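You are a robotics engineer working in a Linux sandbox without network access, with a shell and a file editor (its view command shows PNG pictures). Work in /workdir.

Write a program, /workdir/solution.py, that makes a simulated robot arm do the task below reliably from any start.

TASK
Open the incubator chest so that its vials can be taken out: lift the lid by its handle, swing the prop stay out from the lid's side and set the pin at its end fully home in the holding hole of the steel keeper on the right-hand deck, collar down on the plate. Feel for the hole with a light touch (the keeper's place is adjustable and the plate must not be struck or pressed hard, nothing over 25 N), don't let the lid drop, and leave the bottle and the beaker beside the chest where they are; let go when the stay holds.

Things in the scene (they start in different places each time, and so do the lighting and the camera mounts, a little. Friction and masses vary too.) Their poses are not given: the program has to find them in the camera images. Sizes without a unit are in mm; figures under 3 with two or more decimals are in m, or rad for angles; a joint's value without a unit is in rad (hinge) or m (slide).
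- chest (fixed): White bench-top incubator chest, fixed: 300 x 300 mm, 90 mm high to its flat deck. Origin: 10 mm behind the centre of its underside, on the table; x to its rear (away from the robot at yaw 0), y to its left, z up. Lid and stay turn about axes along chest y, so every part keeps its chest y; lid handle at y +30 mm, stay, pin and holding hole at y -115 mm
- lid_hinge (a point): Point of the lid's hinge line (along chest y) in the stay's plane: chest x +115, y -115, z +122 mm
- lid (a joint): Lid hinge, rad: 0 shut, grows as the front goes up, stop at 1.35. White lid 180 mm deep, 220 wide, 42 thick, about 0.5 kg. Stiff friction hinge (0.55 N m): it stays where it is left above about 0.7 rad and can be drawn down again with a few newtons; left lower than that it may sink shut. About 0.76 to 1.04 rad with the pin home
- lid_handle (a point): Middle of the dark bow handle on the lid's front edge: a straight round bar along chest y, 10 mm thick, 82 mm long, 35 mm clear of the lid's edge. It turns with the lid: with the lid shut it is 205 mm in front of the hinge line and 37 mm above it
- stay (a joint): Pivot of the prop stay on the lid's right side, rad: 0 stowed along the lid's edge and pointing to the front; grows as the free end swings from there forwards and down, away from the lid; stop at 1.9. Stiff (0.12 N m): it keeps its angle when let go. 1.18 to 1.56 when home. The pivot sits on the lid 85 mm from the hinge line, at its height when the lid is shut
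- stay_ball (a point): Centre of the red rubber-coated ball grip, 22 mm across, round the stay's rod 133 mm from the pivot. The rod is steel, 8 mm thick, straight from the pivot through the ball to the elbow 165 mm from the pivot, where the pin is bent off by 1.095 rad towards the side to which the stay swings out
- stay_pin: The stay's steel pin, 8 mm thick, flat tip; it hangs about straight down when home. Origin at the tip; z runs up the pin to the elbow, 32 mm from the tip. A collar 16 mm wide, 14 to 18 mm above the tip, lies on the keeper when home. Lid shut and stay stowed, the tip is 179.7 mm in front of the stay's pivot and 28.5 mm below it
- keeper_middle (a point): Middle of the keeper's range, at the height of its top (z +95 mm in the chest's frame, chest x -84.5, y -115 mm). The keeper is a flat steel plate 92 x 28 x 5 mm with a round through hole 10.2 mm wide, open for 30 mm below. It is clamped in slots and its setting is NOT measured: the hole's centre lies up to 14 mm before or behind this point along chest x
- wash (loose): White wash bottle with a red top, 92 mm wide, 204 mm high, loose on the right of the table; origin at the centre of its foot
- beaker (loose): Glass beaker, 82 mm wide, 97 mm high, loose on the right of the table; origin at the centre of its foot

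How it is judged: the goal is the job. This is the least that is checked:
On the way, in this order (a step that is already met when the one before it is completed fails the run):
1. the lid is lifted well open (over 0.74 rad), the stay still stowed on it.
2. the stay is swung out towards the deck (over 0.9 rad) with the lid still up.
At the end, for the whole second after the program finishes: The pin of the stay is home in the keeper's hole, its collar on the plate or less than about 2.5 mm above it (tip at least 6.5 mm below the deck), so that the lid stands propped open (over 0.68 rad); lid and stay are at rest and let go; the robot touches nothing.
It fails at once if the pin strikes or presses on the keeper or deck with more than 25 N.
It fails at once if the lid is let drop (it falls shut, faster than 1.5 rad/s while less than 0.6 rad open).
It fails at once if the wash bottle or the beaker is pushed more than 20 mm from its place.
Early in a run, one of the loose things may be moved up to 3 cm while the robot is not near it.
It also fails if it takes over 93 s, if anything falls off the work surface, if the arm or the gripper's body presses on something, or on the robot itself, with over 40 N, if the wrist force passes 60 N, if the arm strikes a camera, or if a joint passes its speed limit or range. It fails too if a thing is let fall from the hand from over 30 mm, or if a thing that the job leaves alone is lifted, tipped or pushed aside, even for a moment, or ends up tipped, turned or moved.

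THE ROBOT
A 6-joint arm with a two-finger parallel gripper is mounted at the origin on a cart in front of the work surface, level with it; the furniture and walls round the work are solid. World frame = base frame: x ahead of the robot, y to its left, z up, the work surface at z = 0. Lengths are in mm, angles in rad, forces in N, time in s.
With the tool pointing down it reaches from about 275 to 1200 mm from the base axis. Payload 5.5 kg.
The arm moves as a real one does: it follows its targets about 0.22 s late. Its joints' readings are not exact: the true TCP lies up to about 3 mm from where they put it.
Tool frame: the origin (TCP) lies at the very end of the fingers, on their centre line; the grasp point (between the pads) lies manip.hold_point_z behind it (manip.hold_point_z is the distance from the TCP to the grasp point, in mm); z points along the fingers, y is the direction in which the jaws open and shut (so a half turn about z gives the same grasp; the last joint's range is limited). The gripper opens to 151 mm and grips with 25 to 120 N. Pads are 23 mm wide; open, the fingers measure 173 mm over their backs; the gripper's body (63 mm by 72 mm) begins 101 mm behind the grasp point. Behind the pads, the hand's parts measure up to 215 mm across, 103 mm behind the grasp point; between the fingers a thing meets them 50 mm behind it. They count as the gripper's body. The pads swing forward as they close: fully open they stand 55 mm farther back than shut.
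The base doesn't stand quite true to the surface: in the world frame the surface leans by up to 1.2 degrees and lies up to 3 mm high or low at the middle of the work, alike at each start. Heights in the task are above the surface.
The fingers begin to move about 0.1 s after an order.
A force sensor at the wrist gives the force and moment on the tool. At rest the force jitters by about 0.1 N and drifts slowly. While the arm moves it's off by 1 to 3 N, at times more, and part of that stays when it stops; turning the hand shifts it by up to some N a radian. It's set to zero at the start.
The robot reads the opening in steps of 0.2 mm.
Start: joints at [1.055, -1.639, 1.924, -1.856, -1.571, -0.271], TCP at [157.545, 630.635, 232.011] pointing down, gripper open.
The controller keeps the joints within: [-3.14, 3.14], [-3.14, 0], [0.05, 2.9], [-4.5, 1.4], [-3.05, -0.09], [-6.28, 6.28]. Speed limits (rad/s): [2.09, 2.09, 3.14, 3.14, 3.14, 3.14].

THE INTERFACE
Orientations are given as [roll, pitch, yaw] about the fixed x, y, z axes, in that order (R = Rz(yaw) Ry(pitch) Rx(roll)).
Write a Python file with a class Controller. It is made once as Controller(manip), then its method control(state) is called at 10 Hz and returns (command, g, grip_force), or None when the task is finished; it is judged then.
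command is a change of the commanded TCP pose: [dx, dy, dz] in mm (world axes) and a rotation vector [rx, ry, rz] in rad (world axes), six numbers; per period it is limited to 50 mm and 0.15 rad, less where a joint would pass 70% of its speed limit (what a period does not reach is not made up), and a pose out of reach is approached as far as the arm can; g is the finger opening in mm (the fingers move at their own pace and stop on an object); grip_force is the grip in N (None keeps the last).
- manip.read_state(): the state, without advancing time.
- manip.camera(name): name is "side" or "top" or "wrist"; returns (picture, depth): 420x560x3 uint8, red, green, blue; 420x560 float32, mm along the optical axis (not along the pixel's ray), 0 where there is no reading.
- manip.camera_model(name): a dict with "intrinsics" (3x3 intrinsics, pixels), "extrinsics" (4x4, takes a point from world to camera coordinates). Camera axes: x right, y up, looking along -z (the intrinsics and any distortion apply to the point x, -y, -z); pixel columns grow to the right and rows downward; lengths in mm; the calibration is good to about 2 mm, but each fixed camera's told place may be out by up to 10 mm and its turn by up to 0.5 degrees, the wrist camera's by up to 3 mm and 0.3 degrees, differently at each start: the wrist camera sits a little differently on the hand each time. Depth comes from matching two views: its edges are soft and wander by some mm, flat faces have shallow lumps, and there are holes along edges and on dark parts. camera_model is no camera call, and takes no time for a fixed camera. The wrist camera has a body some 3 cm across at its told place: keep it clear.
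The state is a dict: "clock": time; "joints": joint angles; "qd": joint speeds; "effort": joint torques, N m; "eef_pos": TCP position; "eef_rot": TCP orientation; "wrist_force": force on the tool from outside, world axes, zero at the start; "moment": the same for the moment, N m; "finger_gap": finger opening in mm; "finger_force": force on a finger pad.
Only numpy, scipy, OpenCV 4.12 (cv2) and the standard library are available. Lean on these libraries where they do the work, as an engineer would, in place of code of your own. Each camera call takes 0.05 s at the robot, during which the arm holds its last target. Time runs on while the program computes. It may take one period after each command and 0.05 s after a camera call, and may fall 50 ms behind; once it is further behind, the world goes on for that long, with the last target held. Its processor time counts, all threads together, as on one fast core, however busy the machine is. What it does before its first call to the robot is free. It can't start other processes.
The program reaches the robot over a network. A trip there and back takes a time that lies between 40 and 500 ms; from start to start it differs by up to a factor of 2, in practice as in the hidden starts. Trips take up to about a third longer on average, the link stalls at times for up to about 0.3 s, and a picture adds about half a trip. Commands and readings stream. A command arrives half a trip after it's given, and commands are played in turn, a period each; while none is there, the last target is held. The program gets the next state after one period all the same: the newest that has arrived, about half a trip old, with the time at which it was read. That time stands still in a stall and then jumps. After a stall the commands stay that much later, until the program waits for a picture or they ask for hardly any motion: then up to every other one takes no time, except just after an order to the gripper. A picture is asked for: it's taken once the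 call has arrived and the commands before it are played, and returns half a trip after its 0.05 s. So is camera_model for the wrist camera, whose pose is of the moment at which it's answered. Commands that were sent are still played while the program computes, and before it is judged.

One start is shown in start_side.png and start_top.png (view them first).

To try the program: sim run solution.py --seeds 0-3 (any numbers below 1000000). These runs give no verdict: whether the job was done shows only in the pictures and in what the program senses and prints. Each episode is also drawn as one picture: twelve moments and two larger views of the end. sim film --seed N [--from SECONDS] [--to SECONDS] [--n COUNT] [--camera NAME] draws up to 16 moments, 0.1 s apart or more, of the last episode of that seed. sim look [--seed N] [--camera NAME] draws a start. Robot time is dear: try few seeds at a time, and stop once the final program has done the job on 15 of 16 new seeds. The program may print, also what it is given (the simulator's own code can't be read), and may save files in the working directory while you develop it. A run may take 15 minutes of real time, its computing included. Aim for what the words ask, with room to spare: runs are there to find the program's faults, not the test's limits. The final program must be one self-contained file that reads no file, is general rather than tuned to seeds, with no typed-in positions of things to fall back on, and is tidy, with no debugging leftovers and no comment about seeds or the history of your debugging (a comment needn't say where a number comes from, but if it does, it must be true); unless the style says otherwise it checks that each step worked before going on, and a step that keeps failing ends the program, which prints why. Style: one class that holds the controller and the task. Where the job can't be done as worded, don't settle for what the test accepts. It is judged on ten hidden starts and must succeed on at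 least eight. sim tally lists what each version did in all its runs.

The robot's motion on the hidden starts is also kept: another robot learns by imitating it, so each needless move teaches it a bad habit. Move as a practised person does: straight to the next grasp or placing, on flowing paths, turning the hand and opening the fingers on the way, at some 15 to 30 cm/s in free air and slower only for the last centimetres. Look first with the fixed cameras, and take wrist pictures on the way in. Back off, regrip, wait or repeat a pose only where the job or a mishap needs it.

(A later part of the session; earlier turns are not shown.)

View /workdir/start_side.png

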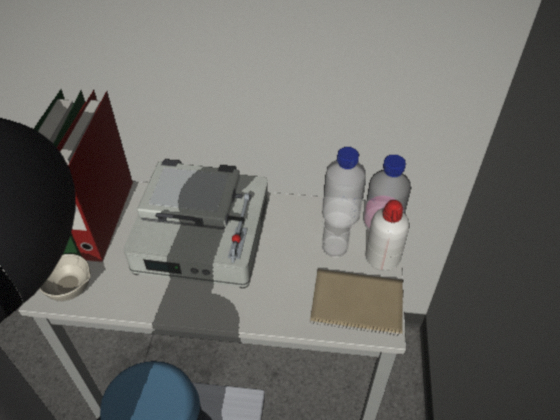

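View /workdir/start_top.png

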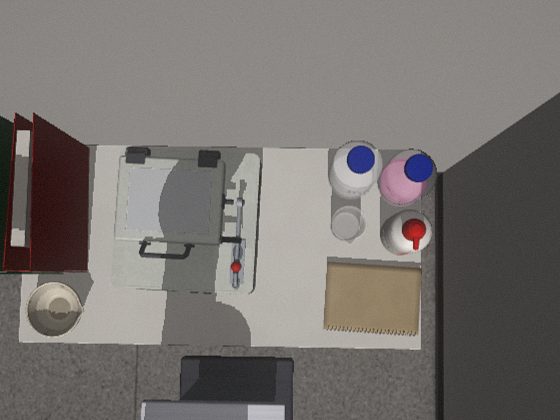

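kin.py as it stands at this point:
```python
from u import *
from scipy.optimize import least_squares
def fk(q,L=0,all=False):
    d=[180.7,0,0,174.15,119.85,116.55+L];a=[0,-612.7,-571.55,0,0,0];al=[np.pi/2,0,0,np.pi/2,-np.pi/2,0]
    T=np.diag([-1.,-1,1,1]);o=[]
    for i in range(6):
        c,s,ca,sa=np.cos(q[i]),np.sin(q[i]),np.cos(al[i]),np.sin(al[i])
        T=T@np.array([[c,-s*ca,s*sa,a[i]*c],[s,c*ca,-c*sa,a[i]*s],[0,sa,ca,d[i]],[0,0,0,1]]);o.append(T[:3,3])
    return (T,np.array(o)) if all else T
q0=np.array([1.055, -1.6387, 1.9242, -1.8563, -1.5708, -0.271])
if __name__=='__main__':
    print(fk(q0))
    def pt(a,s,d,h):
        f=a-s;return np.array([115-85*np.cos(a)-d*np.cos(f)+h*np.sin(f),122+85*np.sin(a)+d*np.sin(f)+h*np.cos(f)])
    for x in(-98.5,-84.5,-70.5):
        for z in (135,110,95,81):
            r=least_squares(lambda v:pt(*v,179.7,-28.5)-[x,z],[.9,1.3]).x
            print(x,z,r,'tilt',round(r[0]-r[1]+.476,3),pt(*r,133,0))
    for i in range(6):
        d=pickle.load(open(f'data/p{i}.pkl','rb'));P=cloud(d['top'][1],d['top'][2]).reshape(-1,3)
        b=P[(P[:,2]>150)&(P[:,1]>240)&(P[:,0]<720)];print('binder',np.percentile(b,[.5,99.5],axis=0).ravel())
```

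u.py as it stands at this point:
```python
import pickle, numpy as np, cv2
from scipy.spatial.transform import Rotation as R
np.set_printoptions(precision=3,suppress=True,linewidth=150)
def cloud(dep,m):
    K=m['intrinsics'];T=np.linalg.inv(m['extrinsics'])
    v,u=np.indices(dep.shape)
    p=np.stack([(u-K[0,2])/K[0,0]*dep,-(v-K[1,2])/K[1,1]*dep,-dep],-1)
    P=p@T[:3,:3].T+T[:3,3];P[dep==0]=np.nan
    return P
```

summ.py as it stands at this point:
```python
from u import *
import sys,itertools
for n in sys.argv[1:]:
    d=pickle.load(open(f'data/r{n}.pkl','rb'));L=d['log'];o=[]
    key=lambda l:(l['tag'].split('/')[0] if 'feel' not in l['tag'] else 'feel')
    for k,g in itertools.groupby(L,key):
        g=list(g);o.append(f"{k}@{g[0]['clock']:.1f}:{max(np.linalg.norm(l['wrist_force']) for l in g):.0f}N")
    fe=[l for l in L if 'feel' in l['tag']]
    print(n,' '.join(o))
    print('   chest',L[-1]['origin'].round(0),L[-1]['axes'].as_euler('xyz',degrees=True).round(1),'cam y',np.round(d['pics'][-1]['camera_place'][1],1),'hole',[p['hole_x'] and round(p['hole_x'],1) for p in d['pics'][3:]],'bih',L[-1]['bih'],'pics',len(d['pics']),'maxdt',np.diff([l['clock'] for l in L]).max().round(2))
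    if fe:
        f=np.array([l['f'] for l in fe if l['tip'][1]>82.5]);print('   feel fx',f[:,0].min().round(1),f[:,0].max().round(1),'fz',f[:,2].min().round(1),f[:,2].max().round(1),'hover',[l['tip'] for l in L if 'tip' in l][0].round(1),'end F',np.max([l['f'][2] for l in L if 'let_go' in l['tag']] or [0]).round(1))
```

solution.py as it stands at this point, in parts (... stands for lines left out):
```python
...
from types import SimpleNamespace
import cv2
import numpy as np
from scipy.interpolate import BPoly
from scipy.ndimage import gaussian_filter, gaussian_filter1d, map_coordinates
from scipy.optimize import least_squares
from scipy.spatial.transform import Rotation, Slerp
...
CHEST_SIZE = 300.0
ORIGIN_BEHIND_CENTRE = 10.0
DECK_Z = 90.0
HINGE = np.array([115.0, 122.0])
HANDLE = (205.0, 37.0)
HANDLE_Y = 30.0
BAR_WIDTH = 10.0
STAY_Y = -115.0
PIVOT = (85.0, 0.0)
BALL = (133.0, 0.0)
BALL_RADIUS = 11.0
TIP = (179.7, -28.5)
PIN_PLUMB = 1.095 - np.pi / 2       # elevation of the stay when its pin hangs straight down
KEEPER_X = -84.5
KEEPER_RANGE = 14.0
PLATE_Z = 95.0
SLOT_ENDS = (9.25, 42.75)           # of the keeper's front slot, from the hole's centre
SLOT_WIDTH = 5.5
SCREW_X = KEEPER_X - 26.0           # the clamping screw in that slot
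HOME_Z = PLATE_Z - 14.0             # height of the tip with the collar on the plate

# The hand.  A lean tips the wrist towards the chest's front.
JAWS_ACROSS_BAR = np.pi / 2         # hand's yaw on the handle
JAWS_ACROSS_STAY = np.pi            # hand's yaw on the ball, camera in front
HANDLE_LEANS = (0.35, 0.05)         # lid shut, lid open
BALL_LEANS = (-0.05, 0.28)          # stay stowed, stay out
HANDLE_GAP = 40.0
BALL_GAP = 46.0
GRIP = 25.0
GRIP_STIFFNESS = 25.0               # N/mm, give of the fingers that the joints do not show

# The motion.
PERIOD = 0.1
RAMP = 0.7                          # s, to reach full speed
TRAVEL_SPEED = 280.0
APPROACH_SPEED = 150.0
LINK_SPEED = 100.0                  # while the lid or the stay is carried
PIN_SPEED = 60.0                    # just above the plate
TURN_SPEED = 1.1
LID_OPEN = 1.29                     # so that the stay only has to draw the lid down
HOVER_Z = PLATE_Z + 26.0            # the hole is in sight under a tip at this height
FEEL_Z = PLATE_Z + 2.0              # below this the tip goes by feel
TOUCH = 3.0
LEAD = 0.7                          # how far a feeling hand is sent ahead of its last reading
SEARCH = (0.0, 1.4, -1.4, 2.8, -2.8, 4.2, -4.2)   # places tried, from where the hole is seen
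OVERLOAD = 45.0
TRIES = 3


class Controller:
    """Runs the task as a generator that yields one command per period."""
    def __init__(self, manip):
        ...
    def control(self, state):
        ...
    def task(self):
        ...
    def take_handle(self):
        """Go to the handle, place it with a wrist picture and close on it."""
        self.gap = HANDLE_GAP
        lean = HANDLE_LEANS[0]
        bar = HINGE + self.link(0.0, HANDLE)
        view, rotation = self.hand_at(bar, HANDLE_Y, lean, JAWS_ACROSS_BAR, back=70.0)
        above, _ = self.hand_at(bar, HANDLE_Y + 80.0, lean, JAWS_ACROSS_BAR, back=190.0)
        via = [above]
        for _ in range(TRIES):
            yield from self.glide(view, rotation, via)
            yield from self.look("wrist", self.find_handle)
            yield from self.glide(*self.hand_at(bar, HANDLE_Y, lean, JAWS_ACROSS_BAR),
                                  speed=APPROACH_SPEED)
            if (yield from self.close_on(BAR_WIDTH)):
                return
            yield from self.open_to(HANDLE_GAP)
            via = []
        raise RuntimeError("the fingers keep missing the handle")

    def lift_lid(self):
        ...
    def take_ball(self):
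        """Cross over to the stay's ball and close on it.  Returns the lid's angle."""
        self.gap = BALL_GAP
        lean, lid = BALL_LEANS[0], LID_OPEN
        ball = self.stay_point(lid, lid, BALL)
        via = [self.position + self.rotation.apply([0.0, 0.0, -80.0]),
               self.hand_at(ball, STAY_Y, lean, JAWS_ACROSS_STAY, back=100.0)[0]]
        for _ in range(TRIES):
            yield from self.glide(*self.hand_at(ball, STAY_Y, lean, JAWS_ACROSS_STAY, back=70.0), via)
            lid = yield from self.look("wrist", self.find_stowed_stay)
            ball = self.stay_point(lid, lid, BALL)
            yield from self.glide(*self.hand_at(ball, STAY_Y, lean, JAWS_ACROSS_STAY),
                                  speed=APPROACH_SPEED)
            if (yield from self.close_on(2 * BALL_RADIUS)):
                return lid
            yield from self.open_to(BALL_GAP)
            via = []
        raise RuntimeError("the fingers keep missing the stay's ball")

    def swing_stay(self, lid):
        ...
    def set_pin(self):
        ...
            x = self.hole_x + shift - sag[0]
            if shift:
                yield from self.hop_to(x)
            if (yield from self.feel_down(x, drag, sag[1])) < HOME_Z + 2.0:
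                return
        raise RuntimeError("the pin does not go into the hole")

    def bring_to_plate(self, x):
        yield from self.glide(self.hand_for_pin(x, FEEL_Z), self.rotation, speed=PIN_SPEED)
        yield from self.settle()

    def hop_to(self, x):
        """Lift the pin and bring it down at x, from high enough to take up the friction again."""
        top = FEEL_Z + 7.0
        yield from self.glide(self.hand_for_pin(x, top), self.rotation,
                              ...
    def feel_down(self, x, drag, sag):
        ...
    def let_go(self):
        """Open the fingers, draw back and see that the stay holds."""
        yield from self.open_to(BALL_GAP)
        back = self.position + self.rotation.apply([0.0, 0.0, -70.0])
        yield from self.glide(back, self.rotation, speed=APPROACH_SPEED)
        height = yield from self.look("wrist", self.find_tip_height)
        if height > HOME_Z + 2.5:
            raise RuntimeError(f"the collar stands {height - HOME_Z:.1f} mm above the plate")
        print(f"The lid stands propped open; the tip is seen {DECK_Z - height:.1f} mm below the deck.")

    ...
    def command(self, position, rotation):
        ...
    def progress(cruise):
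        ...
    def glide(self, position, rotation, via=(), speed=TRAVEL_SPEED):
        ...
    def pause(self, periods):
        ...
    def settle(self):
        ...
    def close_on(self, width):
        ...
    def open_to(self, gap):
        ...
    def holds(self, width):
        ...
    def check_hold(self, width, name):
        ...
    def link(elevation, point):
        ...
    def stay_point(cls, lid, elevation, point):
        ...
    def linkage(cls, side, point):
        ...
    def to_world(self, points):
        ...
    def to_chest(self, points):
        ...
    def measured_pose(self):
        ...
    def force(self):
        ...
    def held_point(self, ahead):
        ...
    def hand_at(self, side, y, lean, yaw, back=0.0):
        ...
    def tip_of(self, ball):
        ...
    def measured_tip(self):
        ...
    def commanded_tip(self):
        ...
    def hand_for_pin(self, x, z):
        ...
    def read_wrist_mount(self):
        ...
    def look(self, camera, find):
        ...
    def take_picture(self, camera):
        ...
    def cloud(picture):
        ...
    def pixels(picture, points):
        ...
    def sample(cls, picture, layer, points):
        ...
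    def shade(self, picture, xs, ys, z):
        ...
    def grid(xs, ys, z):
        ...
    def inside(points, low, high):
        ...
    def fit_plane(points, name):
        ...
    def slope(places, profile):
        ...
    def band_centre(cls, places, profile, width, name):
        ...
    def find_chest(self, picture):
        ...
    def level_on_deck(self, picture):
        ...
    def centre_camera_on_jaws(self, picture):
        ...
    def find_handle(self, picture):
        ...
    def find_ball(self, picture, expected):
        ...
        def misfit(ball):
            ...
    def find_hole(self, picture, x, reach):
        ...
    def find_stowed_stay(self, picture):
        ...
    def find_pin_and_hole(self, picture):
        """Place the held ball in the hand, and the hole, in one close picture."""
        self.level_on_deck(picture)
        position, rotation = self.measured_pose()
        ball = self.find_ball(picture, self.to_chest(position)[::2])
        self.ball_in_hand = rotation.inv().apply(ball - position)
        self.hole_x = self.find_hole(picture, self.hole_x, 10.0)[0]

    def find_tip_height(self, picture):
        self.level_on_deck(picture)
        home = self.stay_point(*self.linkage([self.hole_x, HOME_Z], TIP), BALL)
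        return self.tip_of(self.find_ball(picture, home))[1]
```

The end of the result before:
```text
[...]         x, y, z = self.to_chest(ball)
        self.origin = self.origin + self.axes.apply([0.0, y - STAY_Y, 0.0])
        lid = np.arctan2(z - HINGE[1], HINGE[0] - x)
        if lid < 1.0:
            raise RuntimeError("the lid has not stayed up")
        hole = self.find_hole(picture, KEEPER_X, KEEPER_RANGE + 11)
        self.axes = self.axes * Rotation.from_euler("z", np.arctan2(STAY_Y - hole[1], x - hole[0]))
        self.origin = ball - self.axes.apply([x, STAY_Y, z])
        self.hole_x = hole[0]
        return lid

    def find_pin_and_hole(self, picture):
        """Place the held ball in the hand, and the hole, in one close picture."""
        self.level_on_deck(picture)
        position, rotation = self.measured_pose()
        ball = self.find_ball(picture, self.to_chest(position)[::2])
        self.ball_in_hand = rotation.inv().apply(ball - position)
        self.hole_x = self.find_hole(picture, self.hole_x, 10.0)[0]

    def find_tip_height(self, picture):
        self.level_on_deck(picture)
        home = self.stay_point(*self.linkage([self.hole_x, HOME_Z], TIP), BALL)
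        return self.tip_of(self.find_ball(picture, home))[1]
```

```bash
cd /workdir; python3 - <<'E'
s=open('solution.py').read()
s=s.replace("SEARCH = (0.0, 1.4, -1.4, 2.8, -2.8, 4.2, -4.2)   # places tried, from where the hole is seen","SEARCH = (0.0, 1.4, -1.4, 2.8, -2.8, 0.5, -0.5, 4.2, -4.2)   # tries, from where the hole is seen")
s=s.replace("back=70.0)","back=VIEW_BACK)").replace("[0.0, 0.0, -70.0]","[0.0, 0.0, -VIEW_BACK]").replace("HANDLE_GAP = 40.0\n","VIEW_BACK = 70.0                    # how far from a grasp the hand is for a picture\nHANDLE_GAP = 40.0\n")
s=s.replace("    def bring_to_plate(self, x):\n",'    def bring_to_plate(self, x):\n        """Bring the tip to rest just above the plate."""\n')
s=s.replace("    def find_tip_height(self, picture):\n",'    def find_tip_height(self, picture):\n        """The height of the pin\'s tip, from where the released ball is seen."""\n')
open('solution.py','w').write(s)
E
cat > clr.py <<'E'
from kin import *
for n in (16,17,18,19,20,21):
    L=pickle.load(open(f'data/r{n}.pkl','rb'))['log'];J=np.array([fk(l['joints'],282.5,True)[1] for l in L]);q=np.array([l['joints'] for l in L])
    T=J[:,5];k=(T[:,1]>200)
    print(n,'max x of wrist2/tcp',J[:,4,0].max().round(),T[:,0].max().round(),'elbow-cam',np.linalg.norm(J[:,1]-[-344,-255,1106],axis=1).min().round(),'tcp x,z beside binders',T[k][-1].round(),'q',q.min(0).round(2),q.max(0).round(2))
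E
python3 clr.py; (cat solution.py wrap.txt fault.txt; echo "BIAS=-2.4;MISS=False") > f2.py; sim run f2.py --seeds 14; python3 summ.py 22
```

```text
16 max x of wrist2/tcp 620.0 638.0 elbow-cam 407.0 tcp x,z beside binders [362. 213. 270.] q [-0.72 -2.36  1.72 -2.26 -1.69 -3.67] [ 1.06 -1.64  2.55 -1.5  -1.42 -0.27]
17 max x of wrist2/tcp 665.0 680.0 elbow-cam 407.0 tcp x,z beside binders [392. 215. 265.] q [-0.7  -2.23  1.64 -2.32 -1.68 -3.7 ] [ 1.06 -1.64  2.51 -1.5  -1.42 -0.27]
18 max x of wrist2/tcp 665.0 667.0 elbow-cam 407.0 tcp x,z beside binders [372. 220. 271.] q [-0.73 -2.29  1.63 -2.28 -1.65 -3.94] [ 1.06 -1.63  2.52 -1.51 -1.37 -0.27]
19 max x of wrist2/tcp 639.0 640.0 elbow-cam 408.0 tcp x,z beside binders [374. 202. 269.] q [-0.63 -2.34  1.67 -2.26 -1.66 -3.85] [ 1.06 -1.64  2.55 -1.5  -1.38 -0.27]
20 max x of wrist2/tcp 629.0 643.0 elbow-cam 407.0 tcp x,z beside binders [399. 206. 256.] q [-0.6  -2.26  1.7  -2.28 -1.69 -3.6 ] [ 1.06 -1.64  2.53 -1.49 -1.44 -0.27]
21 max x of wrist2/tcp 657.0 673.0 elbow-cam 407.0 tcp x,z beside binders [417. 217. 272.] q [-0.59 -2.19  1.66 -2.33 -1.68 -3.62] [ 1.06 -1.64  2.51 -1.5  -1.44 -0.27]
seed 14: ran (28.48 s, 0.23 s of it while the program computed)
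  peaks (forces smoothed over 0.04 s; joint_speed as a share of its limit): {'wrist_N': 13.3, 'joint_speed': 0.44}
  printed:
    true -79.40000000000003
    touch -82.29 94.21
    touch -80.89 80.39
    final tip 80.19
    The lid stands propped open; the tip is seen 9.8 mm below the deck.
    saved r22
seed 14 drawn, picture: /workdir/pics/film_23_14.png
1 run
22 take_handle@0.2:2N lift_lid@5.8:14N take_ball@9.5:2N swing_stay@14.0:7N set_pin@16.7:6N feel@18.5:5N set_pin@19.9:13N feel@21.3:5N let_go@25.3:12N @27.1:0N
   chest [574.   8.   5.] [0.6 0.3 6.8] cam y 2.0 hole [np.float64(-79.1), np.float64(-81.8)] bih [ -0.922   0.093 -16.593] pics 5 maxdt 0.24
   feel fx 2.0 4.7 fz 0.9 1.6 hover [-76.8 119.6] end F 11.5
```

```bash
cd /workdir; cat > clr2.py <<'E'
from u import *
import solution as S, itertools
from types import SimpleNamespace
pts=np.array([[x*hx,y*hy,-z] for z,hx,hy in((0,12,32),(20,12,35),(45,14,62),(70,14,68),(100,20,70),(120,36,70),(200,36,45)) for x in(-1,0,1) for y in(-1,0,1)])
for dy,back in ((80,190),(30,190),(0,200),(0,230)):
    w=[]
    for ox,oy,yaw in itertools.product((530,585),(-20,80),(-.22,.22)):
        c=S.Controller(SimpleNamespace(hold_point_z=18));c.state=dict(wrist_force=np.zeros(3))
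        c.origin=np.array([ox,oy,0.]);c.axes=R.from_euler('z',yaw);c.position=np.array([157.5,630.6,232]);c.rotation=R.from_euler('xyz',[np.pi,0,1.326])
        bar=S.HINGE+c.link(0,S.HANDLE);v,r=c.hand_at(bar,30,.35,np.pi/2,70);a,_=c.hand_at(bar,30+dy,.35,np.pi/2,back);m=1e9
        for _ in c.glide(v,r,[a]):
            P=c.position+c.rotation.apply(pts);m=min(m,np.linalg.norm(np.maximum(np.maximum([432,283,0]-P,P-[720,450,322]),0),axis=1).min())
        w.append(round(m))
    print(dy,back,w)
E
python3 clr2.py
```

```text
80 190 [49, 85, 20, 59, 18, 53, 0, 22]
30 190 [63, 89, 34, 65, 32, 58, 7, 30]
0 200 [74, 93, 45, 69, 42, 62, 15, 36]
0 230 [80, 99, 54, 78, 52, 70, 27, 46]
```

```bash
cd /workdir; sed -i 's/((80,190),(30,190),(0,200),(0,230))/((0,260),(-30,240),(-30,270),(0,290))/' clr2.py; python3 clr2.py
```

```text
0 260 [89, 107, 65, 87, 61, 78, 30, 59]
-30 240 [90, 103, 67, 83, 61, 74, 38, 54]
-30 270 [99, 111, 76, 94, 71, 84, 42, 65]
0 290 [99, 116, 71, 99, 70, 89, 36, 67]
```

```bash
cd /workdir; python3 - <<'E'
s=open('solution.py').read()
s=s.replace('''        above, _ = self.hand_at(bar, HANDLE_Y + 80.0, lean, JAWS_ACROSS_BAR, back=190.0)
        via = [above]
''','''        # In from above the chest's front, wide of the tall things that stand beside it.
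        via = [self.hand_at(bar, 0.0, lean, JAWS_ACROSS_BAR, back=240.0)[0]]
''')
open('solution.py','w').write(s)
E
sim run solution.py --seeds 100-105
```

```text
seed 100: ran (25.37 s, 0.16 s of it while the program computed)
  peaks (forces smoothed over 0.04 s; joint_speed as a share of its limit): {'wrist_N': 11.14, 'joint_speed': 0.42}
  printed:
    The lid stands propped open; the tip is seen 9.5 mm below the deck.
seed 101: ran (25.57 s, 0.16 s of it while the program computed)
  peaks (forces smoothed over 0.04 s; joint_speed as a share of its limit): {'wrist_N': 10.7, 'joint_speed': 0.45}
  printed:
    The lid stands propped open; the tip is seen 9.4 mm below the deck.
seed 102: ran (25.53 s, 0.11 s of it while the program computed)
  peaks (forces smoothed over 0.04 s; joint_speed as a share of its limit): {'wrist_N': 11.62, 'joint_speed': 0.44}
  printed:
    The lid stands propped open; the tip is seen 9.4 mm below the deck.
seed 103: ran (25.72 s, 0.1 s of it while the program computed)
  peaks (forces smoothed over 0.04 s; joint_speed as a share of its limit): {'wrist_N': 18.68, 'joint_speed': 0.52}
  printed:
    The lid stands propped open; the tip is seen 8.6 mm below the deck.
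seed 104: ran (25.2 s, 0.11 s of it while the program computed)
  peaks (forces smoothed over 0.04 s; joint_speed as a share of its limit): {'wrist_N': 15.52, 'joint_speed': 0.42}
  printed:
    The lid stands propped open; the tip is seen 9.0 mm below the deck.
seed 105: ran (25.09 s, 0.12 s of it while the program computed)
  peaks (forces smoothed over 0.04 s; joint_speed as a share of its limit): {'wrist_N': 12.58, 'joint_speed': 0.42}
  printed:
    The lid stands propped open; the tip is seen 9.5 mm below the deck.
seed 100 drawn, picture: /workdir/pics/film_29_100.png
seed 101 drawn, picture: /workdir/pics/film_29_101.png
seed 102 drawn, picture: /workdir/pics/film_29_102.png
seed 103 drawn, picture: /workdir/pics/film_29_103.png
seed 104 drawn, picture: /workdir/pics/film_29_104.png
seed 105 drawn, picture: /workdir/pics/film_29_105.png
6 run
```

View /workdir/pics/film_29_103.png

```bash
cd /workdir; sim run solution.py --seeds 106-110; sim run solution.py --seeds 111-115
```

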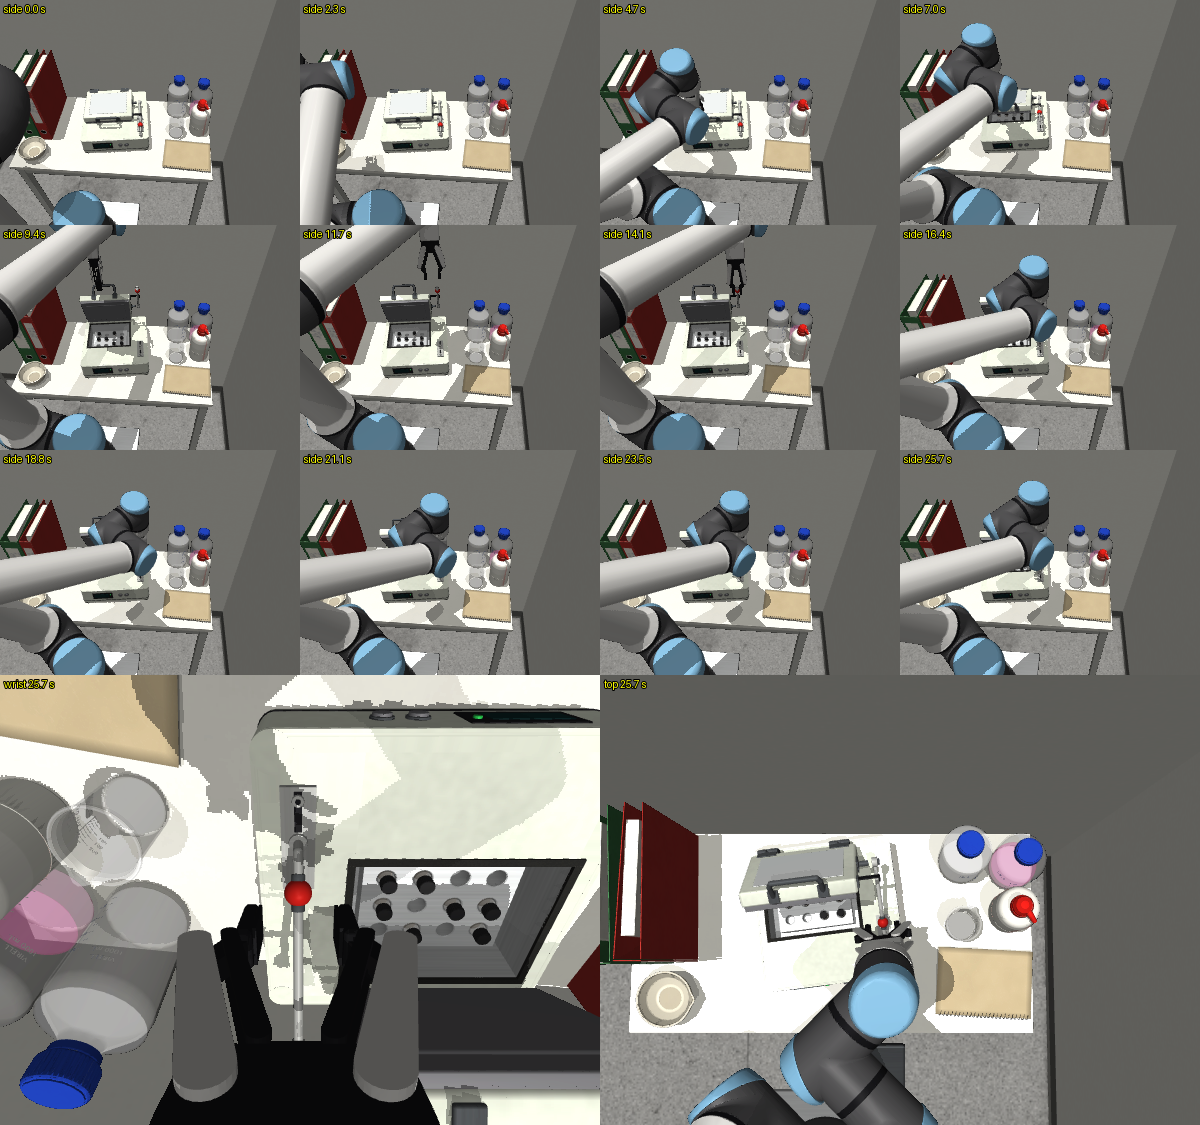

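```text
seed 106: ran (26.26 s, 0.3 s of it while the program computed)
  peaks (forces smoothed over 0.04 s; joint_speed as a share of its limit): {'wrist_N': 13.21, 'joint_speed': 0.46}
  printed:
    The lid stands propped open; the tip is seen 8.6 mm below the deck.
seed 107: ran (25.41 s, 0.16 s of it while the program computed)
  peaks (forces smoothed over 0.04 s; joint_speed as a share of its limit): {'wrist_N': 16.2, 'joint_speed': 0.48}
  printed:
    The lid stands propped open; the tip is seen 9.1 mm below the deck.
seed 108: ran (25.42 s, 0.15 s of it while the program computed)
  peaks (forces smoothed over 0.04 s; joint_speed as a share of its limit): {'wrist_N': 11.88, 'joint_speed': 0.42}
  printed:
    The lid stands propped open; the tip is seen 9.4 mm below the deck.
seed 109: ran (25.05 s, 0.11 s of it while the program computed)
  peaks (forces smoothed over 0.04 s; joint_speed as a share of its limit): {'wrist_N': 11.7, 'joint_speed': 0.44}
  printed:
    The lid stands propped open; the tip is seen 9.1 mm below the deck.
seed 110: ran (25.46 s, 0.18 s of it while the program computed)
  peaks (forces smoothed over 0.04 s; joint_speed as a share of its limit): {'wrist_N': 10.27, 'joint_speed': 0.46}
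  printed:
    The lid stands propped open; the tip is seen 9.3 mm below the deck.
seed 106 drawn, picture: /workdir/pics/film_34_106.png
seed 107 drawn, picture: /workdir/pics/film_34_107.png
seed 108 drawn, picture: /workdir/pics/film_34_108.png
seed 109 drawn, picture: /workdir/pics/film_34_109.png
seed 110 drawn, picture: /workdir/pics/film_34_110.png
5 run
seed 111: ran (24.51 s, 0.16 s of it while the program computed)
  peaks (forces smoothed over 0.04 s; joint_speed as a share of its limit): {'wrist_N': 13.77, 'joint_speed': 0.55}
  printed:
    The lid stands propped open; the tip is seen 9.4 mm below the deck.
seed 112: ran (24.76 s, 0.17 s of it while the program computed)
  peaks (forces smoothed over 0.04 s; joint_speed as a share of its limit): {'wrist_N': 15.91, 'joint_speed': 0.42}
  printed:
    The lid stands propped open; the tip is seen 8.7 mm below the deck.
seed 113: ran (25.26 s, 0.18 s of it while the program computed)
  peaks (forces smoothed over 0.04 s; joint_speed as a share of its limit): {'wrist_N': 11.23, 'joint_speed': 0.52}
  printed:
    The lid stands propped open; the tip is seen 8.6 mm below the deck.
seed 114: ran (25.95 s, 0.11 s of it while the program computed)
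  peaks (forces smoothed over 0.04 s; joint_speed as a share of its limit): {'wrist_N': 13.05, 'joint_speed': 0.52}
  printed:
    The lid stands propped open; the tip is seen 9.2 mm below the deck.
seed 115: ran (24.92 s, 0.16 s of it while the program computed)
  peaks (forces smoothed over 0.04 s; joint_speed as a share of its limit): {'wrist_N': 13.74, 'joint_speed': 0.49}
  printed:
    The lid stands propped open; the tip is seen 9.0 mm below the deck.
seed 111 drawn, picture: /workdir/pics/film_39_111.png
seed 112 drawn, picture: /workdir/pics/film_39_112.png
seed 113 drawn, picture: /workdir/pics/film_39_113.png
seed 114 drawn, picture: /workdir/pics/film_39_114.png
seed 115 drawn, picture: /workdir/pics/film_39_115.png
5 run
```

```bash
cd /workdir; python3 - <<'E'
import cv2,glob,numpy as np
fs=[glob.glob(f'pics/film_*_{s}.png')[0] for s in range(100,116)]
I=[cv2.imread(f) for f in fs]
w=[cv2.resize(i[770:950,258:338],None,fx=2.8,fy=2.8,interpolation=2) for i in I]
cv2.imwrite('a.png',np.vstack([np.hstack(w[:8]),np.hstack(w[8:])]))
t=[i[790:1020,700:1080] for i in I]
cv2.imwrite('b.png',np.vstack([np.hstack(t[k:k+4]) for k in range(0,16,4)]))
E
sim tally; grep -n "print\|open(" solution.py
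```

View /workdir/a.png

View /workdir/b.png

```text
version 1, probe.py: 6 runs, on seeds 0-5; peak wrist force 0 N, highest fall 0 mm, largest shift of a thing to be left alone 0 mm
version 2, e1.py: 2 runs, on seeds 2-3; peak wrist force 30 N, highest fall 0 mm, largest shift of a thing to be left alone 0 mm
version 3, dev.py: 2 runs, on seeds 4-5; peak wrist force 50 N, highest fall 0 mm, largest shift of a thing to be left alone 0 mm
version 4, dev.py: 2 runs, on seeds 4-5; peak wrist force 17 N, highest fall 0 mm, largest shift of a thing to be left alone 0 mm
version 5, dev.py: 2 runs, on seeds 6-7; peak wrist force 11 N, highest fall 0 mm, largest shift of a thing to be left alone 0 mm
version 6, dev.py: 2 runs, on seeds 6-7; peak wrist force 22 N, highest fall 0 mm, largest shift of a thing to be left alone 0 mm
version 7, dev.py: 4 runs, on seeds 8-11; peak wrist force 32 N, highest fall 0 mm, largest shift of a thing to be left alone 0 mm
version 8, f1.py: 1 runs, on seeds 12; peak wrist force 23 N, highest fall 0 mm, largest shift of a thing to be left alone 0 mm
version 9, f2.py: 1 runs, on seeds 13; peak wrist force 21 N, highest fall 0 mm, largest shift of a thing to be left alone 0 mm
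version 10, f2.py: 1 runs, on seeds 14; peak wrist force 13 N, highest fall 0 mm, largest shift of a thing to be left alone 0 mm
version 11, solution.py as it stands: 16 runs, on seeds 100-115; peak wrist force 19 N, highest fall 0 mm, largest shift of a thing to be left alone 0 mm
89:            print(f"Stopped at {state['clock']:.1f} s: {why}")
240:        print(f"The lid stands propped open; the tip is seen {DECK_Z - height:.1f} mm below the deck.")
```

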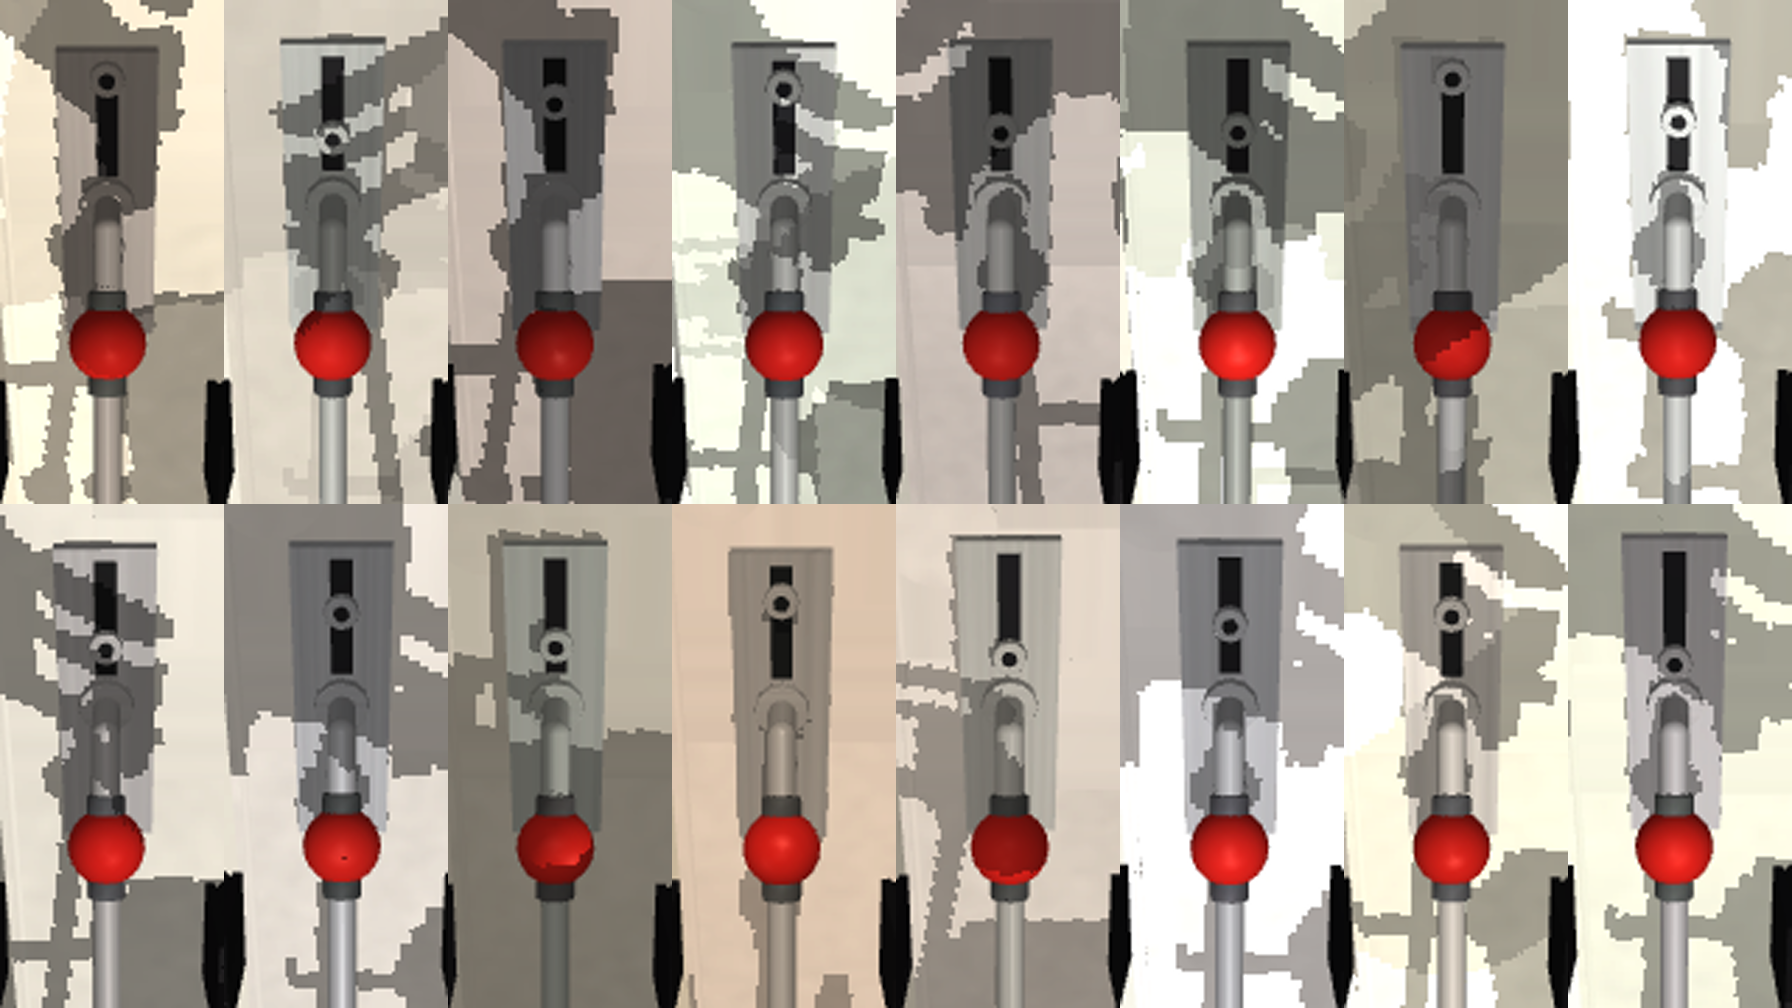

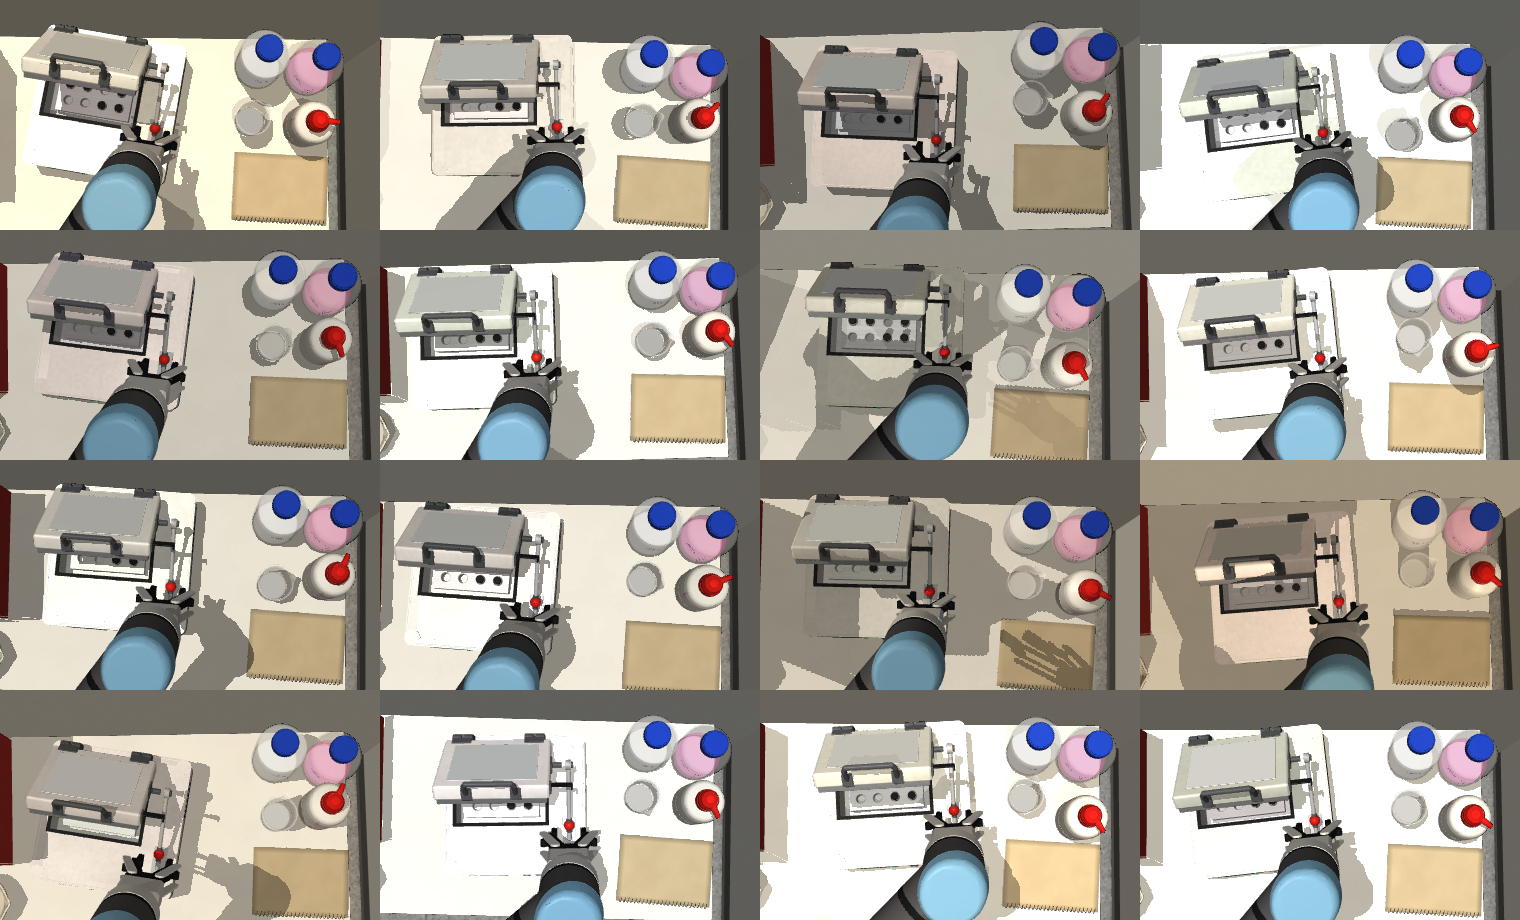

